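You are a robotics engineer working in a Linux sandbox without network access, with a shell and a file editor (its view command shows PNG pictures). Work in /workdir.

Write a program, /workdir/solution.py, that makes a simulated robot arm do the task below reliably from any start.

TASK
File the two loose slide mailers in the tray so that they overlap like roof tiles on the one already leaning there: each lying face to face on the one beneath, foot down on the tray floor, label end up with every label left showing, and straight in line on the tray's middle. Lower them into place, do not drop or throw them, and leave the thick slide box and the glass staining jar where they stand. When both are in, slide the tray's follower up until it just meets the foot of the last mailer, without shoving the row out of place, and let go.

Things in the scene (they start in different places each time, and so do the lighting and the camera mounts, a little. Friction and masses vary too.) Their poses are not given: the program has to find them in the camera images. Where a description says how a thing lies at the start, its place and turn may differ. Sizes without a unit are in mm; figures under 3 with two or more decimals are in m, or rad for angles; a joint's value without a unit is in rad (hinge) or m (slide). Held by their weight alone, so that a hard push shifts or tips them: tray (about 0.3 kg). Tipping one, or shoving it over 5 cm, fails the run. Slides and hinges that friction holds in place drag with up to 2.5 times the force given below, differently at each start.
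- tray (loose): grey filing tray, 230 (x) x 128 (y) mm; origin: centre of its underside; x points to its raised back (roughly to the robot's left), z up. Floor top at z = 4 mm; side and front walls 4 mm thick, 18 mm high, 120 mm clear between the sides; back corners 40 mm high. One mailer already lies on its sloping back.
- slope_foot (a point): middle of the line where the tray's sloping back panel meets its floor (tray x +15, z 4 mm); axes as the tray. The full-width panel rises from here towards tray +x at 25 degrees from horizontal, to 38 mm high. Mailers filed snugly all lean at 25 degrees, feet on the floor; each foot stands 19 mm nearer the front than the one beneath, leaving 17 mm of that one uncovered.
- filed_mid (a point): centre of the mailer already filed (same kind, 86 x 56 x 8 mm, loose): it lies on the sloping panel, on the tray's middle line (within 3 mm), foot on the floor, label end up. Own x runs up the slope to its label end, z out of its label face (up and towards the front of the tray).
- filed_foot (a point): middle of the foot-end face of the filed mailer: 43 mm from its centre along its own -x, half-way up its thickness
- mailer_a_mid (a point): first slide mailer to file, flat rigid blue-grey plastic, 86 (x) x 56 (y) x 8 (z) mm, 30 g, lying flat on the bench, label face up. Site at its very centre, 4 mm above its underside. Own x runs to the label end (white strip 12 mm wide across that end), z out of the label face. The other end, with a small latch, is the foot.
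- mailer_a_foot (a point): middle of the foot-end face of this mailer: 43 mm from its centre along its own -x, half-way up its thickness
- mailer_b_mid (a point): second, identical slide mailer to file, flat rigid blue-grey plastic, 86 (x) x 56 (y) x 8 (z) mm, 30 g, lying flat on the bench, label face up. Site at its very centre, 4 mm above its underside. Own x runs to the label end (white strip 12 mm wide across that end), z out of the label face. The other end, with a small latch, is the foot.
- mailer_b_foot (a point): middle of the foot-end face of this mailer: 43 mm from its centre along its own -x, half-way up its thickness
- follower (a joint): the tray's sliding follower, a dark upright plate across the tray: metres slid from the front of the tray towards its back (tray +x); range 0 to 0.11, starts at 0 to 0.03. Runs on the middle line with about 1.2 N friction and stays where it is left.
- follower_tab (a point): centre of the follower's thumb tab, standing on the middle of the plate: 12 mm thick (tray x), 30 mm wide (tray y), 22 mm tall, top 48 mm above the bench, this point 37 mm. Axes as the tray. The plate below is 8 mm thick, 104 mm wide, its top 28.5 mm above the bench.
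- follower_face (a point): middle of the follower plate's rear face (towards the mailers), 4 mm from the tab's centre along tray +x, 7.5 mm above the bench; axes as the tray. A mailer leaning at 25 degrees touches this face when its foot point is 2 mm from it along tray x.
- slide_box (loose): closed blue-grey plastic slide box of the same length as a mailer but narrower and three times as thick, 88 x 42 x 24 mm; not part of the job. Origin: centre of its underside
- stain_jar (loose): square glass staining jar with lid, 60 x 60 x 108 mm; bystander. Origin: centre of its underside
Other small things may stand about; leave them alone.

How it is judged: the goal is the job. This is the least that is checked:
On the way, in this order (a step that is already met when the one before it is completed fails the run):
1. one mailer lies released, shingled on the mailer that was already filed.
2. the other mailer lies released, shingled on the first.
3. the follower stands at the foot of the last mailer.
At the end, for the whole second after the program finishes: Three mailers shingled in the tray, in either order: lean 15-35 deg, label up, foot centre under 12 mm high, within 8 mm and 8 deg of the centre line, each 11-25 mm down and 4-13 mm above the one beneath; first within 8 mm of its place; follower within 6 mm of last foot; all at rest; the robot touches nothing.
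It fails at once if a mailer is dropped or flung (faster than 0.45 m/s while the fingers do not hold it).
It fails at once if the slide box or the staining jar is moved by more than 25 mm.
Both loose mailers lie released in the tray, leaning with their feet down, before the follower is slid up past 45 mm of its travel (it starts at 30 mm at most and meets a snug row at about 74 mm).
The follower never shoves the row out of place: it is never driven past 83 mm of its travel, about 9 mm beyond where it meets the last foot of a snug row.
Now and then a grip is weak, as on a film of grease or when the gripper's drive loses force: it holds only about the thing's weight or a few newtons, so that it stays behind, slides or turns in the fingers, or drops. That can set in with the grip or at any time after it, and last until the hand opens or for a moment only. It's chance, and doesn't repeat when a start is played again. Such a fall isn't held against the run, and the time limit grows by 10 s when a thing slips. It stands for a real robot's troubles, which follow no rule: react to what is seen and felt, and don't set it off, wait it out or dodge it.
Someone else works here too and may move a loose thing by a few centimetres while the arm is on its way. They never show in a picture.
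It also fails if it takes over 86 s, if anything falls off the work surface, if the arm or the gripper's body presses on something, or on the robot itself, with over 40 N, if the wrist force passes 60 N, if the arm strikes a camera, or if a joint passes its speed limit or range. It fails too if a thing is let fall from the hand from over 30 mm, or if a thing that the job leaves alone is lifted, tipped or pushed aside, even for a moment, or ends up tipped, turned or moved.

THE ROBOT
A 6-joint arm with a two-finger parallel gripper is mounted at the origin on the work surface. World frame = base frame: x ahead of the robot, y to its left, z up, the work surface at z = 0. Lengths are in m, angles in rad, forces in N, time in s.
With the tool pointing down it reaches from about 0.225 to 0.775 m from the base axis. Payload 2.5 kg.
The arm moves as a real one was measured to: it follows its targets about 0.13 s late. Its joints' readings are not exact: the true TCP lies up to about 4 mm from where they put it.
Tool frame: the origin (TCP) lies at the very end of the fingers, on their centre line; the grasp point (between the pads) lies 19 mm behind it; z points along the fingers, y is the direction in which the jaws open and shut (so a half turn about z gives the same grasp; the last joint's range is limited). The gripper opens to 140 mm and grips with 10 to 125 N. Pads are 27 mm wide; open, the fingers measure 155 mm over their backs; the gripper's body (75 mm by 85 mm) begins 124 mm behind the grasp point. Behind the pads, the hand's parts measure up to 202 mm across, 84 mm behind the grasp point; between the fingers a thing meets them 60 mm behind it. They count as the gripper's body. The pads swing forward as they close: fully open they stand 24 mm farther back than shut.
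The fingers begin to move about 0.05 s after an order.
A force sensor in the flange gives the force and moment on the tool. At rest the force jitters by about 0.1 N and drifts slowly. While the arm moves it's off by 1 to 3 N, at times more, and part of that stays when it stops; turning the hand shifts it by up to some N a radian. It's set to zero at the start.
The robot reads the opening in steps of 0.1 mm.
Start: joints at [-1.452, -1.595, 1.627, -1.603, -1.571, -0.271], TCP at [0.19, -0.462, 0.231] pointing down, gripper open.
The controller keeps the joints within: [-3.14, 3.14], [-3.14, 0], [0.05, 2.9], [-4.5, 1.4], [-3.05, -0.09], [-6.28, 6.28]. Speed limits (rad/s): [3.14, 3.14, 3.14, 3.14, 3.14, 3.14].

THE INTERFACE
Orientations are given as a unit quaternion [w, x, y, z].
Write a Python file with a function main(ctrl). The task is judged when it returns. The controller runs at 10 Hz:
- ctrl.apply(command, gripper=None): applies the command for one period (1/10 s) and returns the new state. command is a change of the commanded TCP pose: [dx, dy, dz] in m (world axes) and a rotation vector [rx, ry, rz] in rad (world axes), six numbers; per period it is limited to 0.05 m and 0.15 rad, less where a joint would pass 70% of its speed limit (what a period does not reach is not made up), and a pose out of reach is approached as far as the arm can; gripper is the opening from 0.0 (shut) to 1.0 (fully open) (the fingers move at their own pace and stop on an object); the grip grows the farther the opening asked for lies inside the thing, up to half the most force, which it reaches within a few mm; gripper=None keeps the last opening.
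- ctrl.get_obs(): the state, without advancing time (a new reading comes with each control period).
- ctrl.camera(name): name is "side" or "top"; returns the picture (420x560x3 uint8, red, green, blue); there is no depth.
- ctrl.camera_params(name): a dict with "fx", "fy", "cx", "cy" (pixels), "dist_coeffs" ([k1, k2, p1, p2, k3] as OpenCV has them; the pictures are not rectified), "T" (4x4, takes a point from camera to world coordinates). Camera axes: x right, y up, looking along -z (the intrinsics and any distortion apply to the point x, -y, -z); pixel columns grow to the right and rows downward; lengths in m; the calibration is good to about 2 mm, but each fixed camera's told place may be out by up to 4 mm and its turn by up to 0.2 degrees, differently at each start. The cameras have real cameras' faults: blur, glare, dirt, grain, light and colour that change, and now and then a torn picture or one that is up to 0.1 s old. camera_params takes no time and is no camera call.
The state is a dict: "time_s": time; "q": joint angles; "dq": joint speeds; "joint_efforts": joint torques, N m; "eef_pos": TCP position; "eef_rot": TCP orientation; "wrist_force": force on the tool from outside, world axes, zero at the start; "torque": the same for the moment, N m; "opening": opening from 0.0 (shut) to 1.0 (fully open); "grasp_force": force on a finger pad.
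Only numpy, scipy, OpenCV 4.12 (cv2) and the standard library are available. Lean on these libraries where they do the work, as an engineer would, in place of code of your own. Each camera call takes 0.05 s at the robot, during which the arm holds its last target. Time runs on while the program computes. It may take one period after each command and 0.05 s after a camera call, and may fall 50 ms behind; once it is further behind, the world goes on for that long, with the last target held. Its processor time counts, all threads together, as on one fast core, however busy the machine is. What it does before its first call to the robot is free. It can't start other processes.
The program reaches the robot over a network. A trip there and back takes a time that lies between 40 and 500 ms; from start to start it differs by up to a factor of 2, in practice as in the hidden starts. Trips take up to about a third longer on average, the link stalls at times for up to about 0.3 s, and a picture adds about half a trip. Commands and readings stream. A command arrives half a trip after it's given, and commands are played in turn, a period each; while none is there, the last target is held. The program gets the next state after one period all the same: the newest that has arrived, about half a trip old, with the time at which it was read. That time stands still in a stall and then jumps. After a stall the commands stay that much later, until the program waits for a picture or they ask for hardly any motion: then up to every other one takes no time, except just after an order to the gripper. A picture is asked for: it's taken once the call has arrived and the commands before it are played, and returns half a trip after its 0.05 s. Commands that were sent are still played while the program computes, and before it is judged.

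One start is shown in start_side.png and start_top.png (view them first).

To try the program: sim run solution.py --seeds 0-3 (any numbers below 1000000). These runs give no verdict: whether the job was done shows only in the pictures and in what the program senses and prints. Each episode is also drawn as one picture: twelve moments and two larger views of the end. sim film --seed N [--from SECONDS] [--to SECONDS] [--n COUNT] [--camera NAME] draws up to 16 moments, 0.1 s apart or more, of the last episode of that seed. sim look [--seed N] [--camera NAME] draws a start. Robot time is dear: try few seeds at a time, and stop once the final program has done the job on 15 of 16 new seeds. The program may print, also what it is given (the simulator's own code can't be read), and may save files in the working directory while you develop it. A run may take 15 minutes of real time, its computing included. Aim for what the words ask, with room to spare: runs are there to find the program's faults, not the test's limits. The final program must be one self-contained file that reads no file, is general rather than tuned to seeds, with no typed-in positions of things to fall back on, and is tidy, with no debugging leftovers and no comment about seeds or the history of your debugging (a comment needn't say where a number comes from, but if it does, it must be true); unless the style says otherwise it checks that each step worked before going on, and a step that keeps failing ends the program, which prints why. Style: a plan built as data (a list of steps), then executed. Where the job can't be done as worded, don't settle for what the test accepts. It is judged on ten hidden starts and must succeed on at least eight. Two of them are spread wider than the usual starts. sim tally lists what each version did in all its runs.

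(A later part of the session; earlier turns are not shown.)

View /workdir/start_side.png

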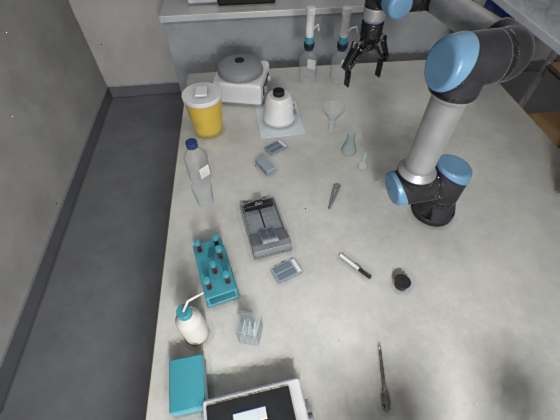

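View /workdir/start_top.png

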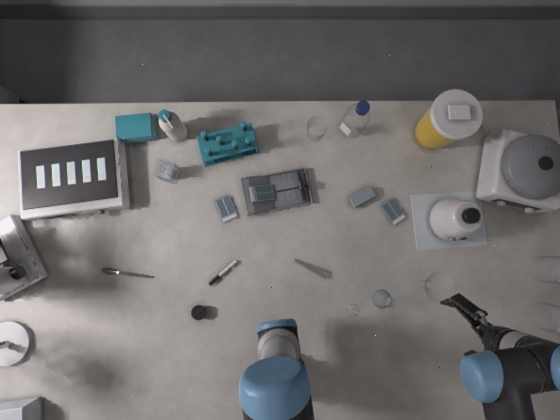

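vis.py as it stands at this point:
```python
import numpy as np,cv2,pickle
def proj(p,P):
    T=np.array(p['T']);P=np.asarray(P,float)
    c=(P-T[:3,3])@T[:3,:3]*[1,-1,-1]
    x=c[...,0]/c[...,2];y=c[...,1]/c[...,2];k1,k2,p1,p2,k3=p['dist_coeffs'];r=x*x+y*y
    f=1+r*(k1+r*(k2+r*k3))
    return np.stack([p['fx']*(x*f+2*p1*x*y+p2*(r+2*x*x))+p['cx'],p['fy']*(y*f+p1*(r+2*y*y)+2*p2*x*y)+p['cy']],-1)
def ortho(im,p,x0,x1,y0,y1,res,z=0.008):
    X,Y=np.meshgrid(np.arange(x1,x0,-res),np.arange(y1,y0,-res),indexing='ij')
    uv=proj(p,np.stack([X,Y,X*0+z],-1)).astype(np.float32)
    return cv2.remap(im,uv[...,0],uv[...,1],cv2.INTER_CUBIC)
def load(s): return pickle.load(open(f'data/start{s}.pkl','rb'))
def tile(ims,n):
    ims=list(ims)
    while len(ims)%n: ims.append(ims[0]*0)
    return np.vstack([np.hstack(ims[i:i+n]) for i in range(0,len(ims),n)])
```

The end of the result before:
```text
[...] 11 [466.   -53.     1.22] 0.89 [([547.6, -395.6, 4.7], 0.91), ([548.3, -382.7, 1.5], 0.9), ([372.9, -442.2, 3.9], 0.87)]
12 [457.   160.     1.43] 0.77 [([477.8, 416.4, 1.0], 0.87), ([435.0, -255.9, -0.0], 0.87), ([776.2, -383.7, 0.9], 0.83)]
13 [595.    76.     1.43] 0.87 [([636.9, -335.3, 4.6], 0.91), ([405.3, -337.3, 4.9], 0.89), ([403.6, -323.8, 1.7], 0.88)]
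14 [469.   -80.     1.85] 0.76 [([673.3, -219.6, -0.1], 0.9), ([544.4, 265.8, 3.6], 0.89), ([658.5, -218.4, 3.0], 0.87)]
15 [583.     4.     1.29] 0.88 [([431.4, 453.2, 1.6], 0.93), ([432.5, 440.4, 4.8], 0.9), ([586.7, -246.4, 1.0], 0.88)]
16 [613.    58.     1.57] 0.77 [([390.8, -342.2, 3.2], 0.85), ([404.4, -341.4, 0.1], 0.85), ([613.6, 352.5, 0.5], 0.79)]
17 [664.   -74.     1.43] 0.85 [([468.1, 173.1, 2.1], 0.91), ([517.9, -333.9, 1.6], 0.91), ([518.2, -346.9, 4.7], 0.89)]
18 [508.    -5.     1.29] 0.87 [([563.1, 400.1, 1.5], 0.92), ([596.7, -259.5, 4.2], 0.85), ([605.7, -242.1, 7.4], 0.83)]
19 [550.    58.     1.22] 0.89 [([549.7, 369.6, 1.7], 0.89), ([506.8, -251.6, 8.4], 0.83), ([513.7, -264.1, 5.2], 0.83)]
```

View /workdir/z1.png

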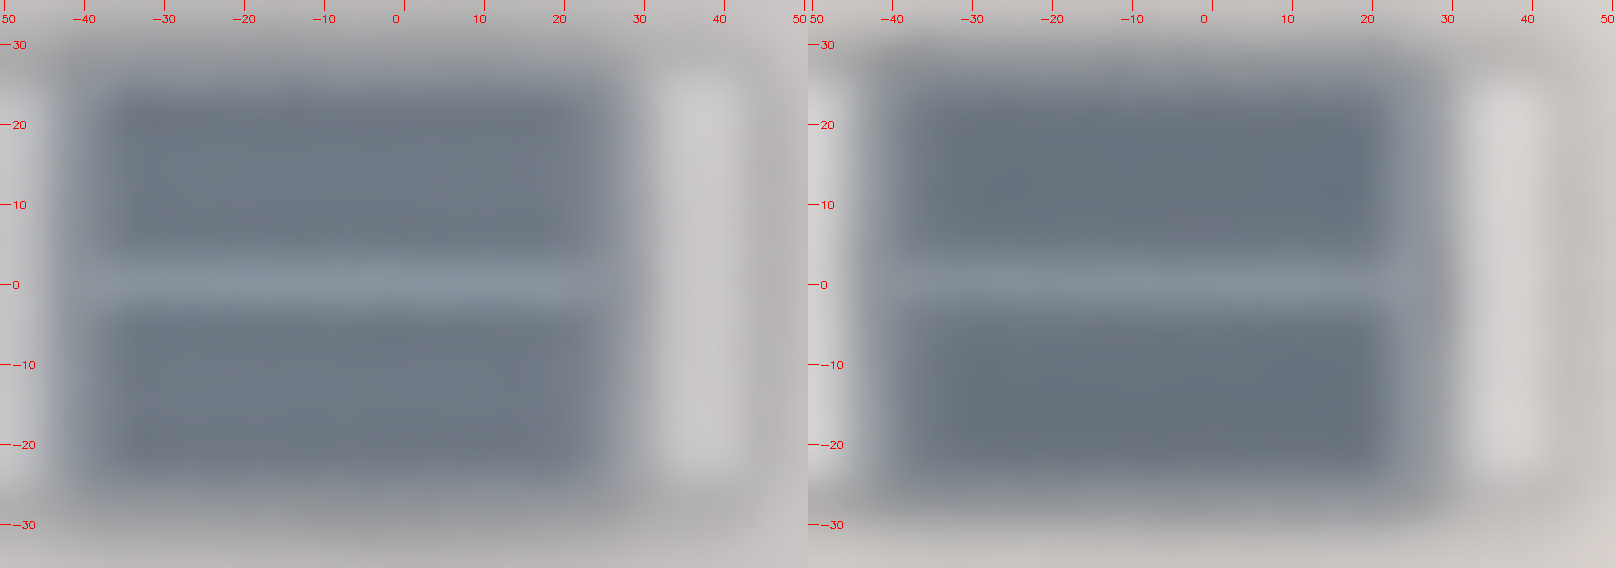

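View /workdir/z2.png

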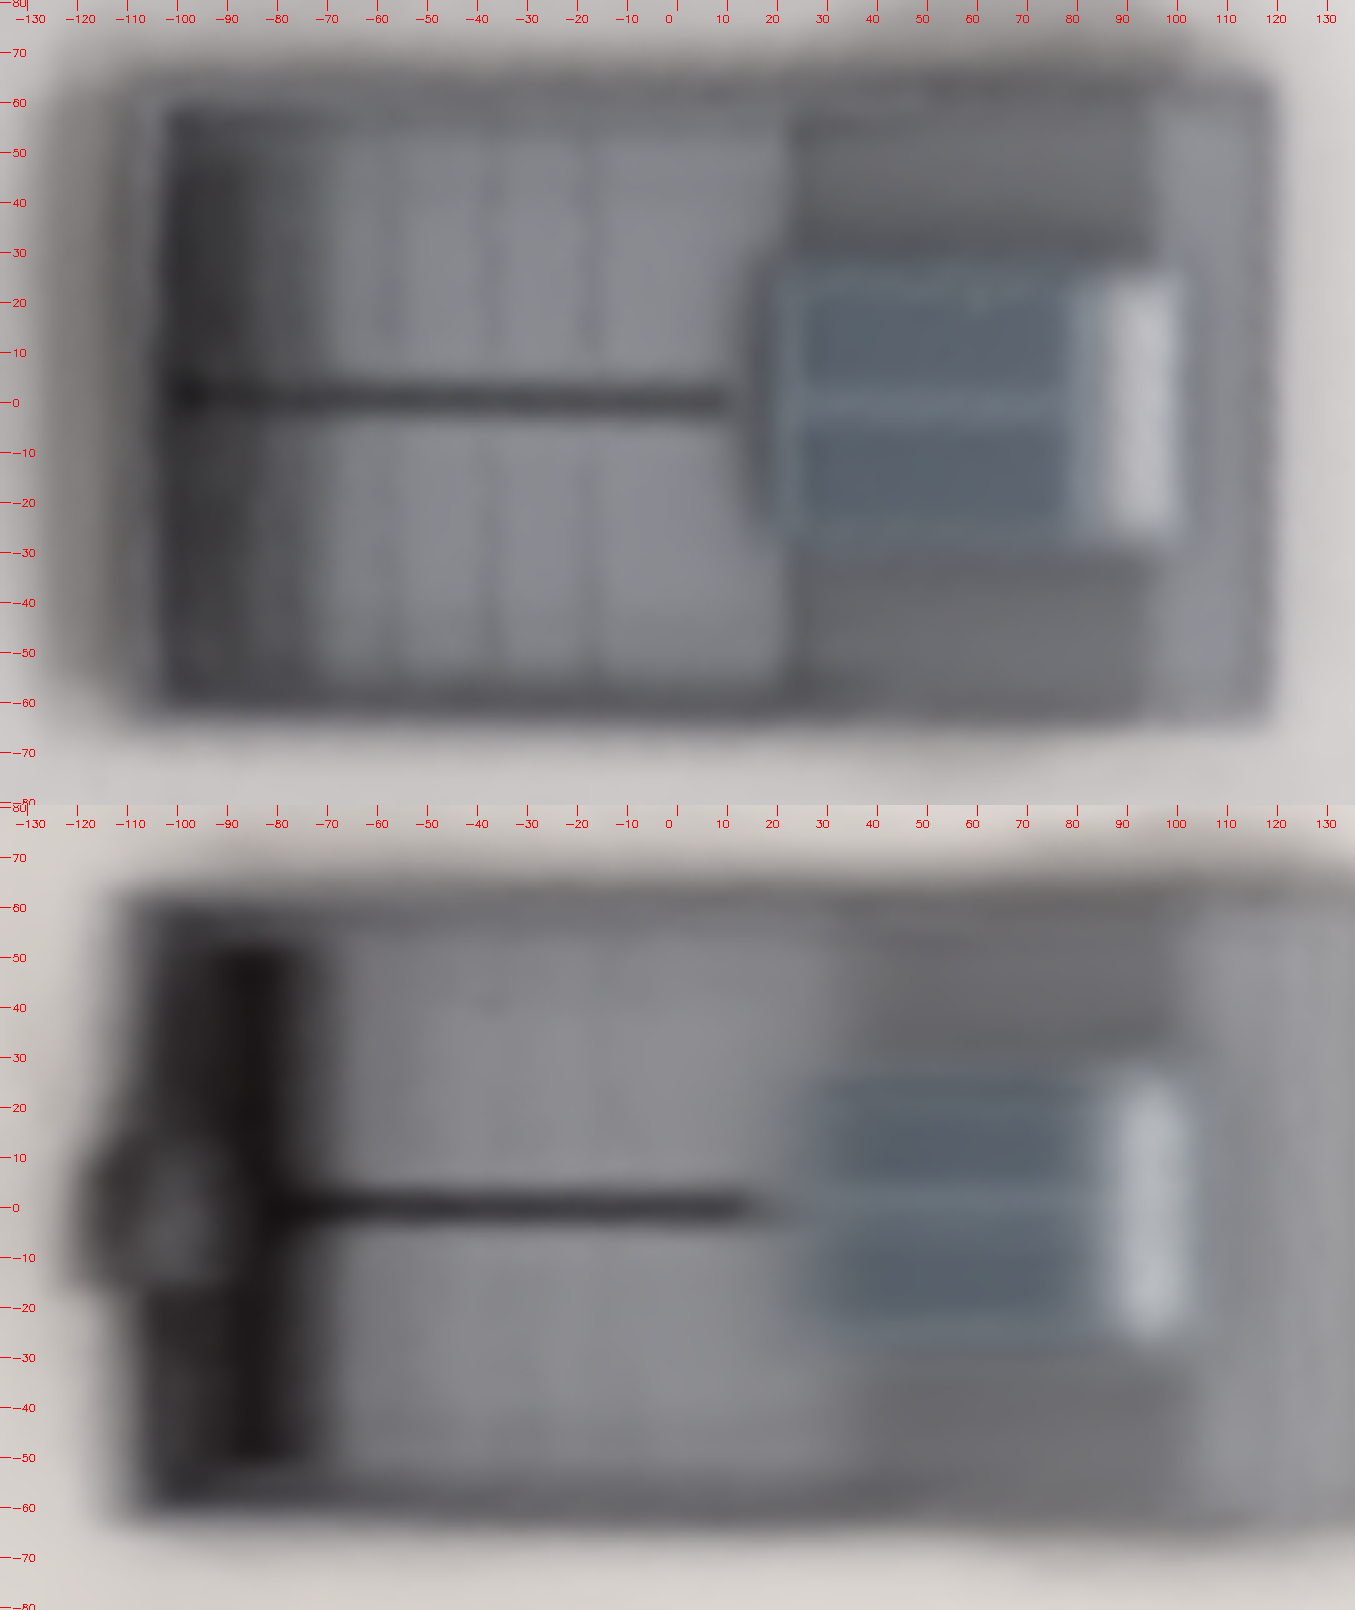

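```bash
cd /workdir; cat > probe.py <<'E'
import numpy as np, pickle
from scipy.spatial.transform import Rotation as R
def main(ctrl):
    o=ctrl.get_obs(); S={'p':o['eef_pos'].copy(),'r':R.from_quat(o['eef_rot'],scalar_first=True)}
    shots=[]
    def down(yaw,tilt=0): return R.from_euler('z',yaw)*R.from_euler('y',-tilt)*R.from_euler('x',np.pi)
    def mv(p,r,T,g=None):
        p=np.array(p)/1000;n=int(T*10);dp=p-S['p'];dr=(r*S['r'].inv()).as_rotvec()
        u=np.linspace(0,1,n+1);s=np.diff(u*u*(3-2*u))
        for k in s: o=ctrl.apply(np.r_[dp*k,dr*k],g)
        S['p']=p;S['r']=r
        e=[]
        for i in range(6):
            o=ctrl.apply(np.zeros(6));e.append(round(float(np.linalg.norm(o['eef_pos']-p)*1000),2))
        print('mv',round(o['time_s'],2),e,(o['eef_pos']*1000).round(2),o['wrist_force'].round(2),round(o['opening']*140,1),o['q'].round(2))
    def shot():
        shots.append(dict(o=ctrl.get_obs(),im={n:ctrl.camera(n) for n in('top','side')}))
    def touch():
        f0=ctrl.get_obs()['wrist_force'];L=[]
        for i in range(60):
            o=ctrl.apply([0,0,-.0005,0,0,0]);S['p'][2]-=.0005
            L.append((round(float(S['p'][2]*1000),1),round(float(o['eef_pos'][2]*1000),2),round(float((o['wrist_force']-f0)[2]),1)))
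            if L[-1][2]>3:break
        for i in range(5):
            o=ctrl.apply(np.zeros(6));L.append((round(float(S['p'][2]*1000),1),round(float(o['eef_pos'][2]*1000),2),round(float((o['wrist_force']-f0)[2]),1)))
        print('touch',o['opening']*140,L)
    shot()
    r=down(4.5-np.pi*0)
    mv([537,-408,120],r,2,80/140);shot()
    mv([537,-408,35],r,1);shot()
    mv([537,-408,100],r,1)
    mv([500,150,100],down(-.3),2.5)
    r=down(1.15)
    mv([500,150,35],r,1.5);shot()
    for w in(80,56,0):
        mv([500,150,6],r,1,w/140);touch();shot();mv([500,150,12],r,.4)
    mv([500,150,100],r,1,56/140)
    mv([540,-95,60],down(1.15,.436),2);shot()
    mv([540,-95,150],down(1.15,.436),1);shot()
    pickle.dump(dict(p={n:ctrl.camera_params(n) for n in('top','side')},shots=shots),open('data/probe.pkl','wb'))
E
sim run probe.py --seeds 0; python3 -c "
from vis import *
d=pickle.load(open('data/probe.pkl','rb'));ims=[]
for i in (2,3,4,6,7,8):
  s=d['shots'][i]
  for n in ('top','side'):
    u,v=proj(d['p'][n],s['o']['eef_pos']+[0,0,.03]);ims.append(cv2.resize(cv2.getRectSubPix(s['im'][n],(100,100),(int(u)+.5,int(v)+.5)),None,fx=5,fy=5,interpolation=cv2.INTER_CUBIC)[...,::-1])
cv2.imwrite('z1.png',tile(ims,4))"
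```

View /workdir/z1.png

```text
seed 0: ran (34.22 s)
  peaks (forces smoothed over 0.04 s; joint_speed as a share of its limit): {'wrist_N': 24.73, 'joint_speed': 0.45}
  printed:
    mv 2.82 [2.93, 0.63, 0.1, 0.02, 0.03, 0.04] [ 537.02 -408.02  120.02] [ 2.62 -1.73 -0.76] 80.0 [-0.85 -1.14  1.36 -1.79 -1.57  0.93]
    mv 4.65 [2.45, 0.52, 0.07, 0.05, 0.08, 0.01] [ 537.01 -408.     34.99] [ 2.97 -1.29 -0.53] 80.0 [-0.85 -1.07  1.49 -1.99 -1.57  0.93]
    mv 6.48 [1.81, 0.38, 0.1, 0.05, 0.04, 0.05] [ 537.04 -408.02  100.02] [ 2.82 -0.81 -1.45] 80.0 [-0.85 -1.13  1.39 -1.84 -1.57  0.93]
    mv 9.58 [2.88, 0.69, 0.16, 0.04, 0.08, 0.03] [500.   150.01 100.03] [-4.88 -1.51  0.13] 80.0 [ 0.03 -1.48  1.85 -1.94 -1.57  0.33]
    mv 11.68 [0.92, 0.21, 0.07, 0.05, 0.04, 0.07] [500.05 149.96  35.03] [-6.69 -8.26 -0.17] 80.0 [ 0.03 -1.41  1.95 -2.12 -1.57 -1.12]
    mv 13.51 [0.84, 0.21, 0.07, 0.02, 0.04, 0.04] [500.03 150.01   6.02] [-5.99 -8.68  0.44] 80.0 [ 0.03 -1.37  1.99 -2.2  -1.57 -1.12]
    touch 80.02799999999999 [(5.5, 6.0, 0.1), (5.0, 5.79, -0.3), (4.5, 5.34, -0.2), (4.0, 4.87, -0.0), (3.5, 4.34, 0.1), (3.0, 3.86, 0.1), (2.5, 3.36, -0.1), (2.0, 2.88, 0.2), (1.5, 2.41, -0.0), (1.0, 1.9, 0.4), (0.5, 1.37, -0.3), (-0.0, 0.84, -0.6), (-0.5, 0.37, -0.4), (-1.0, -0.15, -0.7), (-1.5, -0.64, -0.7), (-2.0, -1.15, -0.1), (-2.5, -1.63, -0.0), (-3.0, -2.13, -0.1), (-3.5, -2.64, -0.2), (-4.0, -3.14, -0.3), (-4.5, -3.64, -0.1), (-5.0, -4.06, 6.3), (-5.0, -4.13, 16.4), (-5.0, -4.13, 19.1), (-5.0, -4.13, 19.5), (-5.0, -4.12, 19.5), (-5.0, -4.15, 19.7)]
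    mv 17.45 [2.32, 0.5, 0.11, 0.06, 0.09, 0.02] [500.02 149.98  12.  ] [-6.22 -8.49 -0.23] 80.0 [ 0.03 -1.37  1.98 -2.18 -1.57 -1.12]
    mv 19.05 [0.2, 0.06, 0.06, 0.07, 0.05, 0.07] [500.03 149.99   6.06] [-5.8  -8.99  0.33] 56.0 [ 0.03 -1.37  1.99 -2.2  -1.57 -1.12]
    touch 55.974 [(5.5, 6.02, -0.0), (5.0, 5.79, 0.1), (4.5, 5.41, -0.8), (4.0, 4.87, -0.4), (3.5, 4.39, -0.4), (3.0, 3.88, 0.3), (2.5, 3.4, 0.4), (2.0, 2.87, -0.1), (1.5, 2.37, 0.3), (1.0, 1.89, 0.0), (0.5, 1.36, 0.4), (-0.0, 0.88, -0.2), (-0.5, 0.43, -0.0), (-1.0, -0.11, -0.3), (-1.5, -0.45, 9.0), (-1.5, -0.54, 19.0), (-1.5, -0.53, 21.8), (-1.5, -0.54, 22.1), (-1.5, -0.57, 22.2), (-1.5, -0.53, 22.2)]
    mv 22.28 [1.83, 0.44, 0.08, 0.06, 0.05, 0.06] [500.04 149.98  12.03] [-6.14 -8.3  -0.4 ] 56.0 [ 0.03 -1.37  1.98 -2.18 -1.57 -1.12]
    mv 23.88 [0.19, 0.06, 0.03, 0.03, 0.04, 0.06] [500.03 150.01   6.05] [-6.36 -8.28 -0.07] 0.0 [ 0.03 -1.37  1.99 -2.2  -1.57 -1.12]
    touch 0.0 [(5.5, 6.05, 0.3), (5.0, 5.82, -0.3), (4.5, 5.37, 0.2), (4.0, 4.89, 0.2), (3.5, 4.42, 0.5), (3.0, 3.87, 0.1), (2.5, 3.39, 0.8), (2.0, 2.86, 0.7), (1.5, 2.37, 0.5), (1.0, 2.05, 9.6), (1.0, 1.93, 19.2), (1.0, 1.89, 21.4), (1.0, 1.97, 21.9), (1.0, 1.92, 22.1), (1.0, 1.92, 21.8)]
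    mv 26.62 [1.49, 0.34, 0.08, 0.04, 0.08, 0.03] [500.02 149.99  12.01] [-6.57 -9.08 -1.43] 0.0 [ 0.03 -1.37  1.98 -2.18 -1.57 -1.12]
    mv 28.21 [16.37, 7.67, 2.49, 0.56, 0.11, 0.07] [500.04 149.95 100.  ] [-6.3  -8.19 -0.82] 56.0 [ 0.03 -1.48  1.85 -1.94 -1.57 -1.12]
    mv 30.82 [10.55, 0.47, 0.04, 0.03, 0.04, 0.04] [540.   -95.02  60.03] [-5.33 -7.56 -2.15] 56.0 [-0.7  -1.39  1.92 -1.97 -1.15 -1.87]
    mv 32.65 [2.59, 0.66, 0.11, 0.04, 0.07, 0.03] [540.   -95.02 150.02] [-6.04 -7.65 -2.62] 56.0 [-0.7  -1.48  1.77 -1.73 -1.15 -1.87]
seed 0 drawn, picture: /workdir/pics/film_21_0.png
1 run
```

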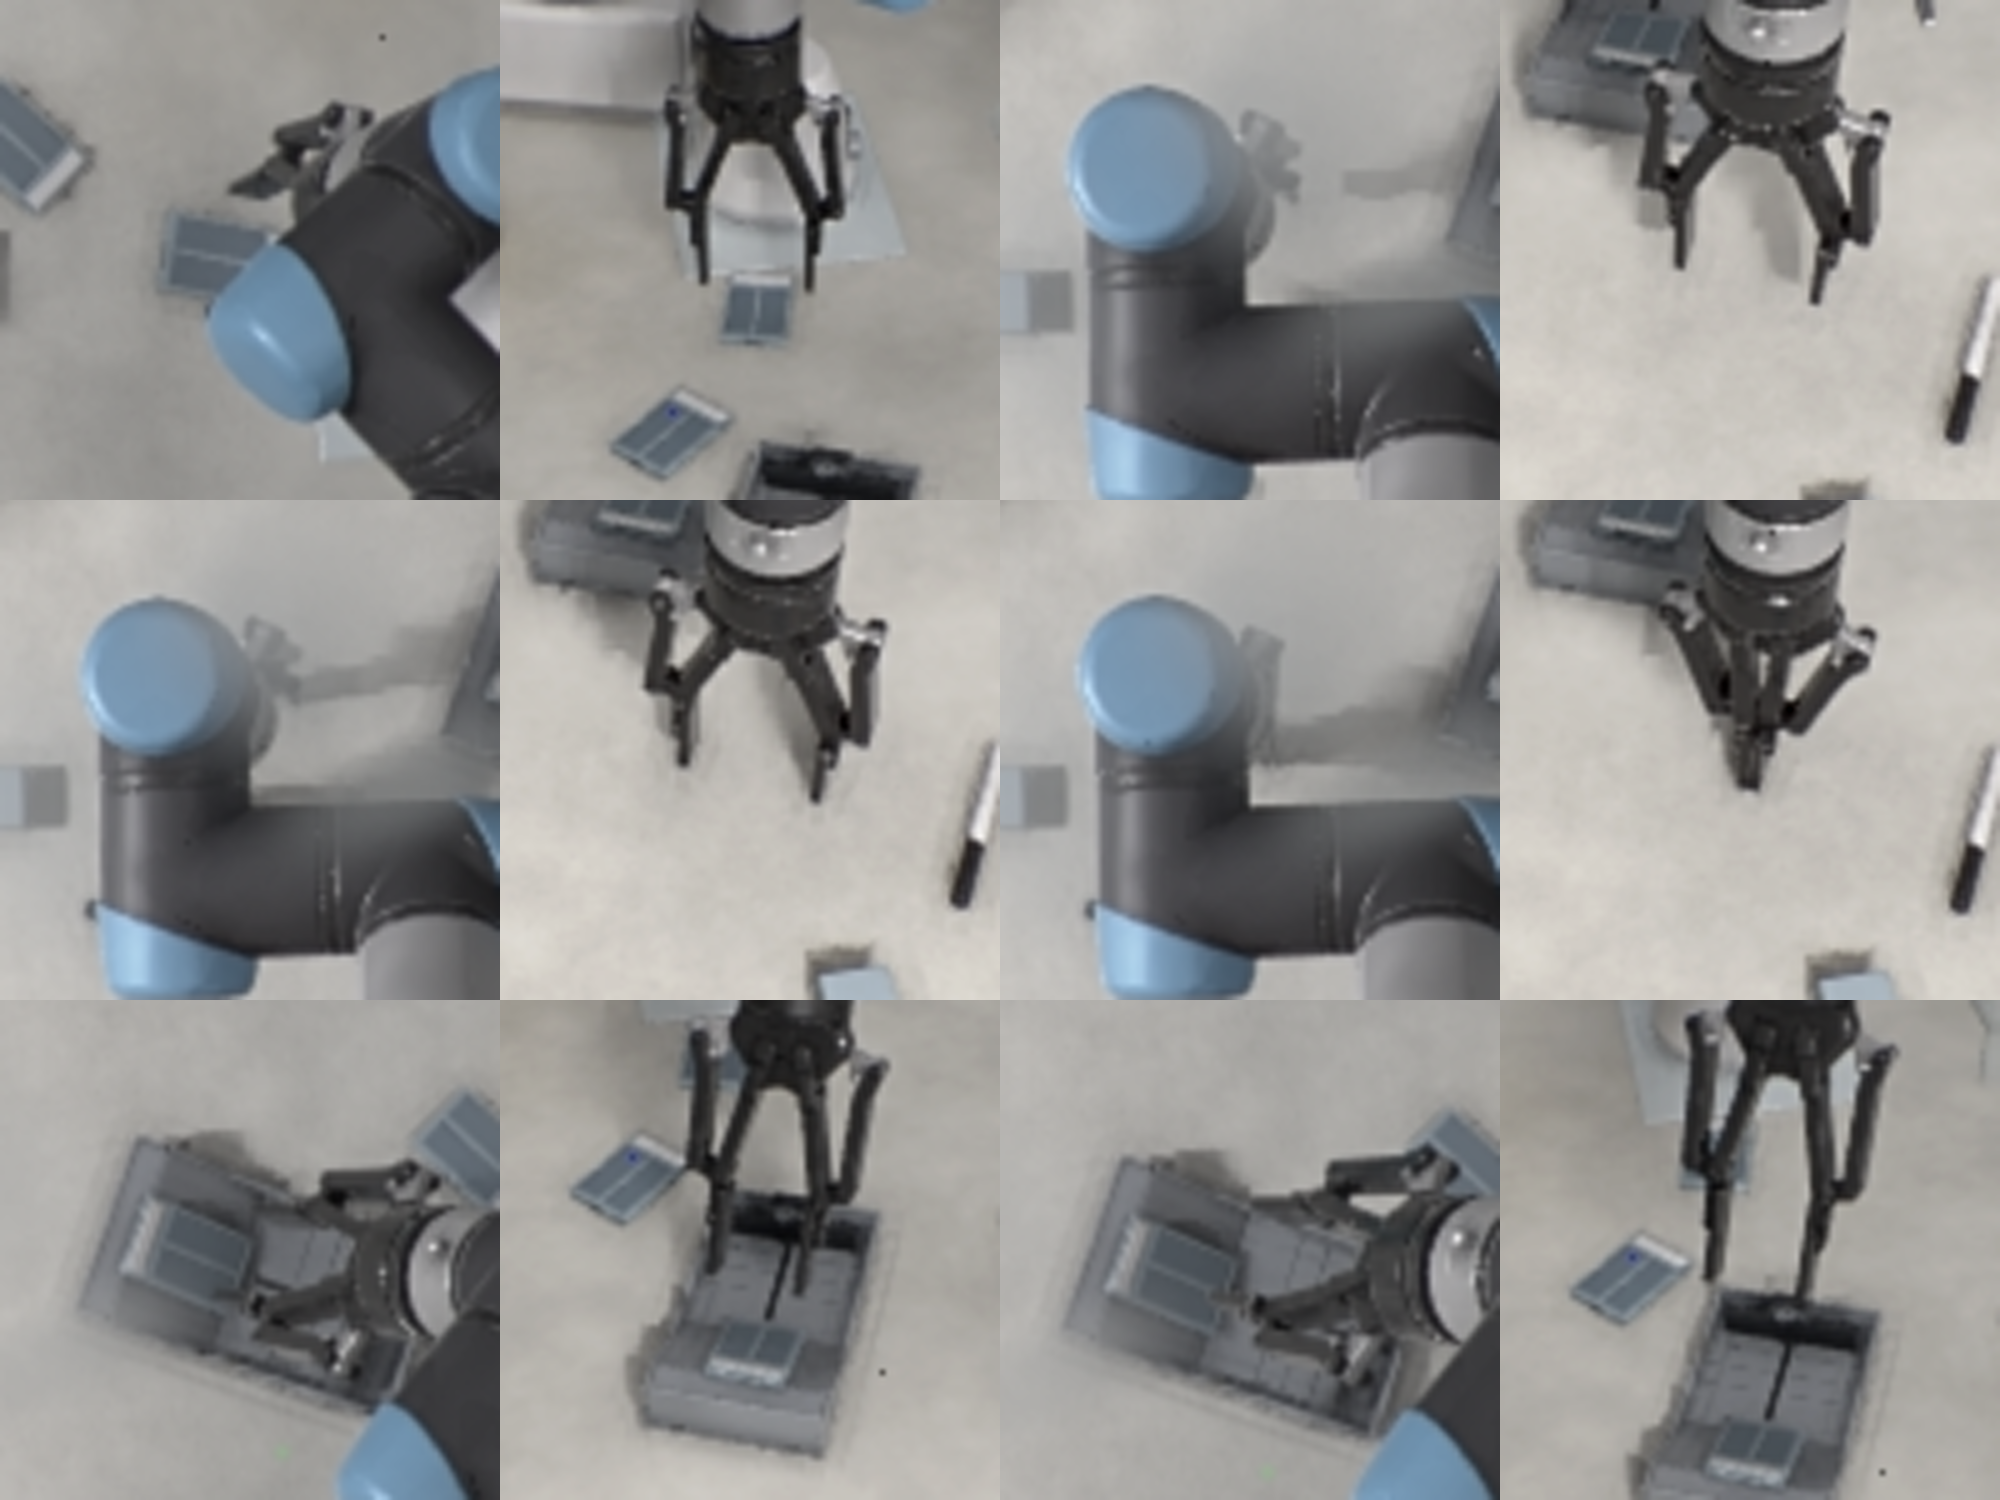

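```bash
cd /workdir; for s in $(seq 100 147); do sim look --seed $s --camera top | sed 's/picture: //' ; done > looks.txt; python3 -c "
from vis import *
ims=[]
for i,f in enumerate(open('looks.txt').read().split()):
    a=cv2.imread(f)[115:290,125:455].copy();cv2.putText(a,str(100+i),(2,170),0,.4,(0,0,255));ims.append(a)
cv2.imwrite('z1.png',tile(ims,6))"
```

View /workdir/z1.png

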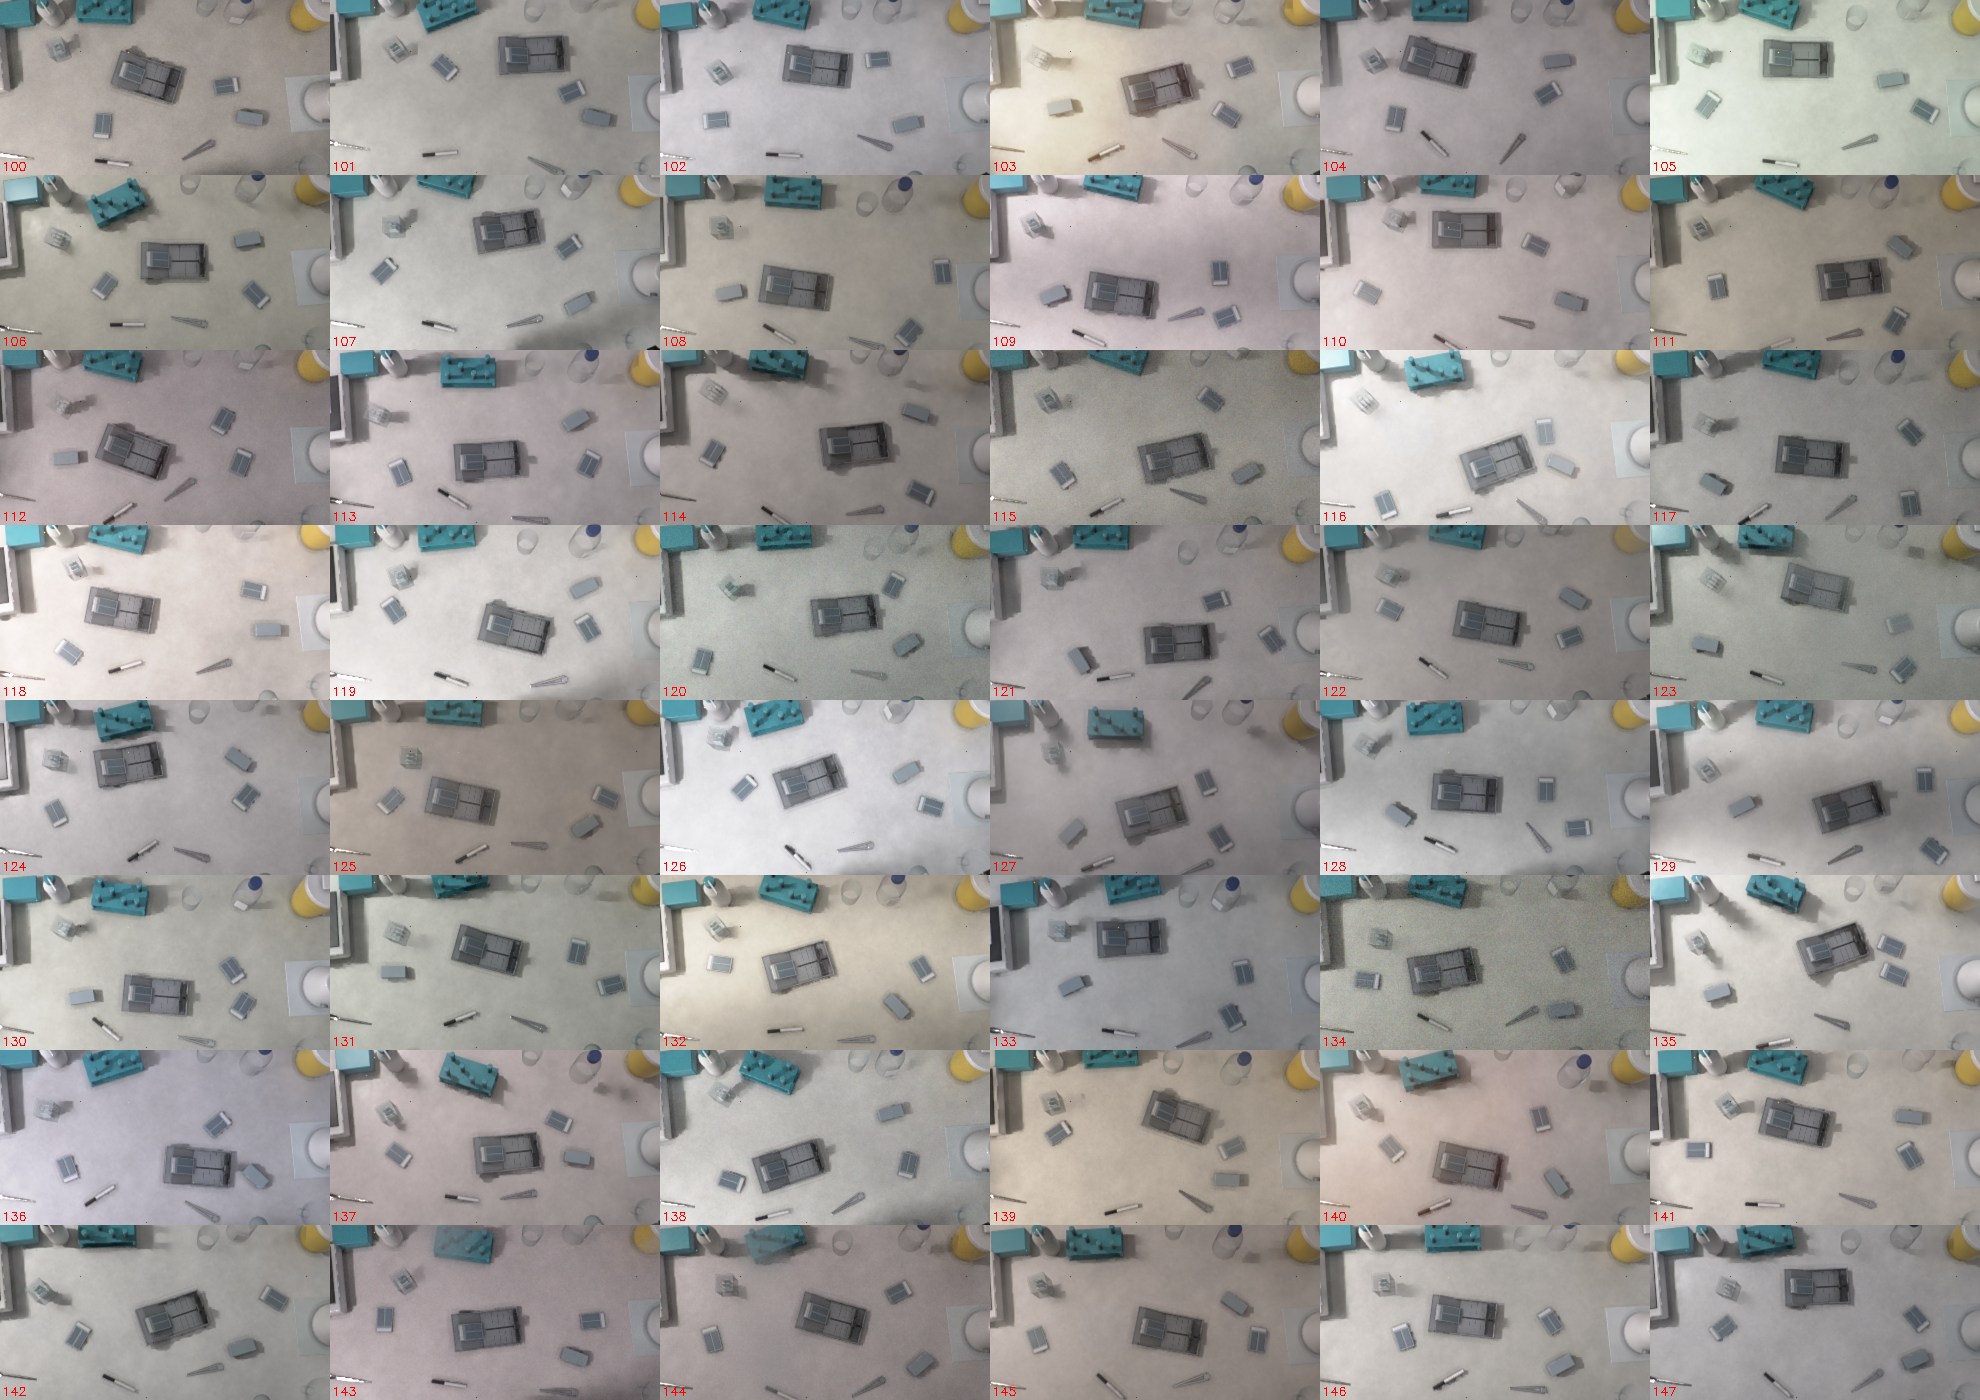

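```bash
cd /workdir; python3 - <<'E'
from vis import *
ims=[]
J={0:(65,72),1:(57,63),2:(72,68),4:(114,60),6:(88,103),7:(68,97),8:(104,96),9:(72,64),11:(80,84),13:(74,72),16:(76,96),18:(92,68)}
for s,(u,v) in J.items():
    d=load(s);P=np.array([.85-.0022*v,.55-.0022*u,.008]);C=d['p']['top']['T'][:3,3];P=P+(C-P)*.046/1.2
    for n in('top','side'):
        u,v=proj(d['p'][n],P);ims.append(cv2.resize(cv2.getRectSubPix(d['im'][n][0],(54,54),(int(u)+.5,int(v)+.5)),None,fx=6,fy=6,interpolation=cv2.INTER_CUBIC)[...,::-1])
cv2.imwrite('z1.png',tile(ims,6))
ims=[]
for s in (0,1,5,9,10,12):
    d=load(s);c={0:(535,-113),1:(616,-8),5:(541,139),9:(628,43),10:(670,40),12:(457,160)}[s]
    for n in('top','side'):
        u,v=proj(d['p'][n],np.r_[c,15]/1000);ims.append(cv2.resize(cv2.getRectSubPix(np.median(d['im'][n],0).astype('u1'),(82,82),(int(u)+.5,int(v)+.5)),None,fx=6,fy=6,interpolation=cv2.INTER_NEAREST)[...,::-1])
cv2.imwrite('z2.png',tile(ims,4))
d=pickle.load(open('data/probe.pkl','rb'))
for s in d['shots']:
    T=np.diag([-1.,-1,1,1])
    for q,dd,a,al in zip(s['o']['q'],[162.5,0,0,133.3,99.7,99.6],[0,-425,-392.2,0,0,0],[np.pi/2,0,0,np.pi/2,-np.pi/2,0]):
        c,sn,ca,sa=np.cos(q),np.sin(q),np.cos(al),np.sin(al)
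        T=T@np.array([[c,-sn*ca,sn*sa,a*c],[sn,c*ca,-c*sa,a*sn],[0,sa,ca,dd],[0,0,0,1]])
    print((T[:3,:3].T@(s['o']['eef_pos']*1000-T[:3,3])).round(1))
E
```

View /workdir/z1.png

View /workdir/z2.png

```text
[ -0.6  -0.3 243.8]
[ -0.5   0.5 243.7]
[ -0.5   0.5 243.7]
[-2.000e-01 -7.000e-01  2.437e+02]
[-2.000e-01 -7.000e-01  2.436e+02]
[-2.000e-01 -7.000e-01  2.436e+02]
[-2.000e-01 -7.000e-01  2.436e+02]
[  0.3  -0.8 244. ]
[  0.3  -0.8 244.1]
```

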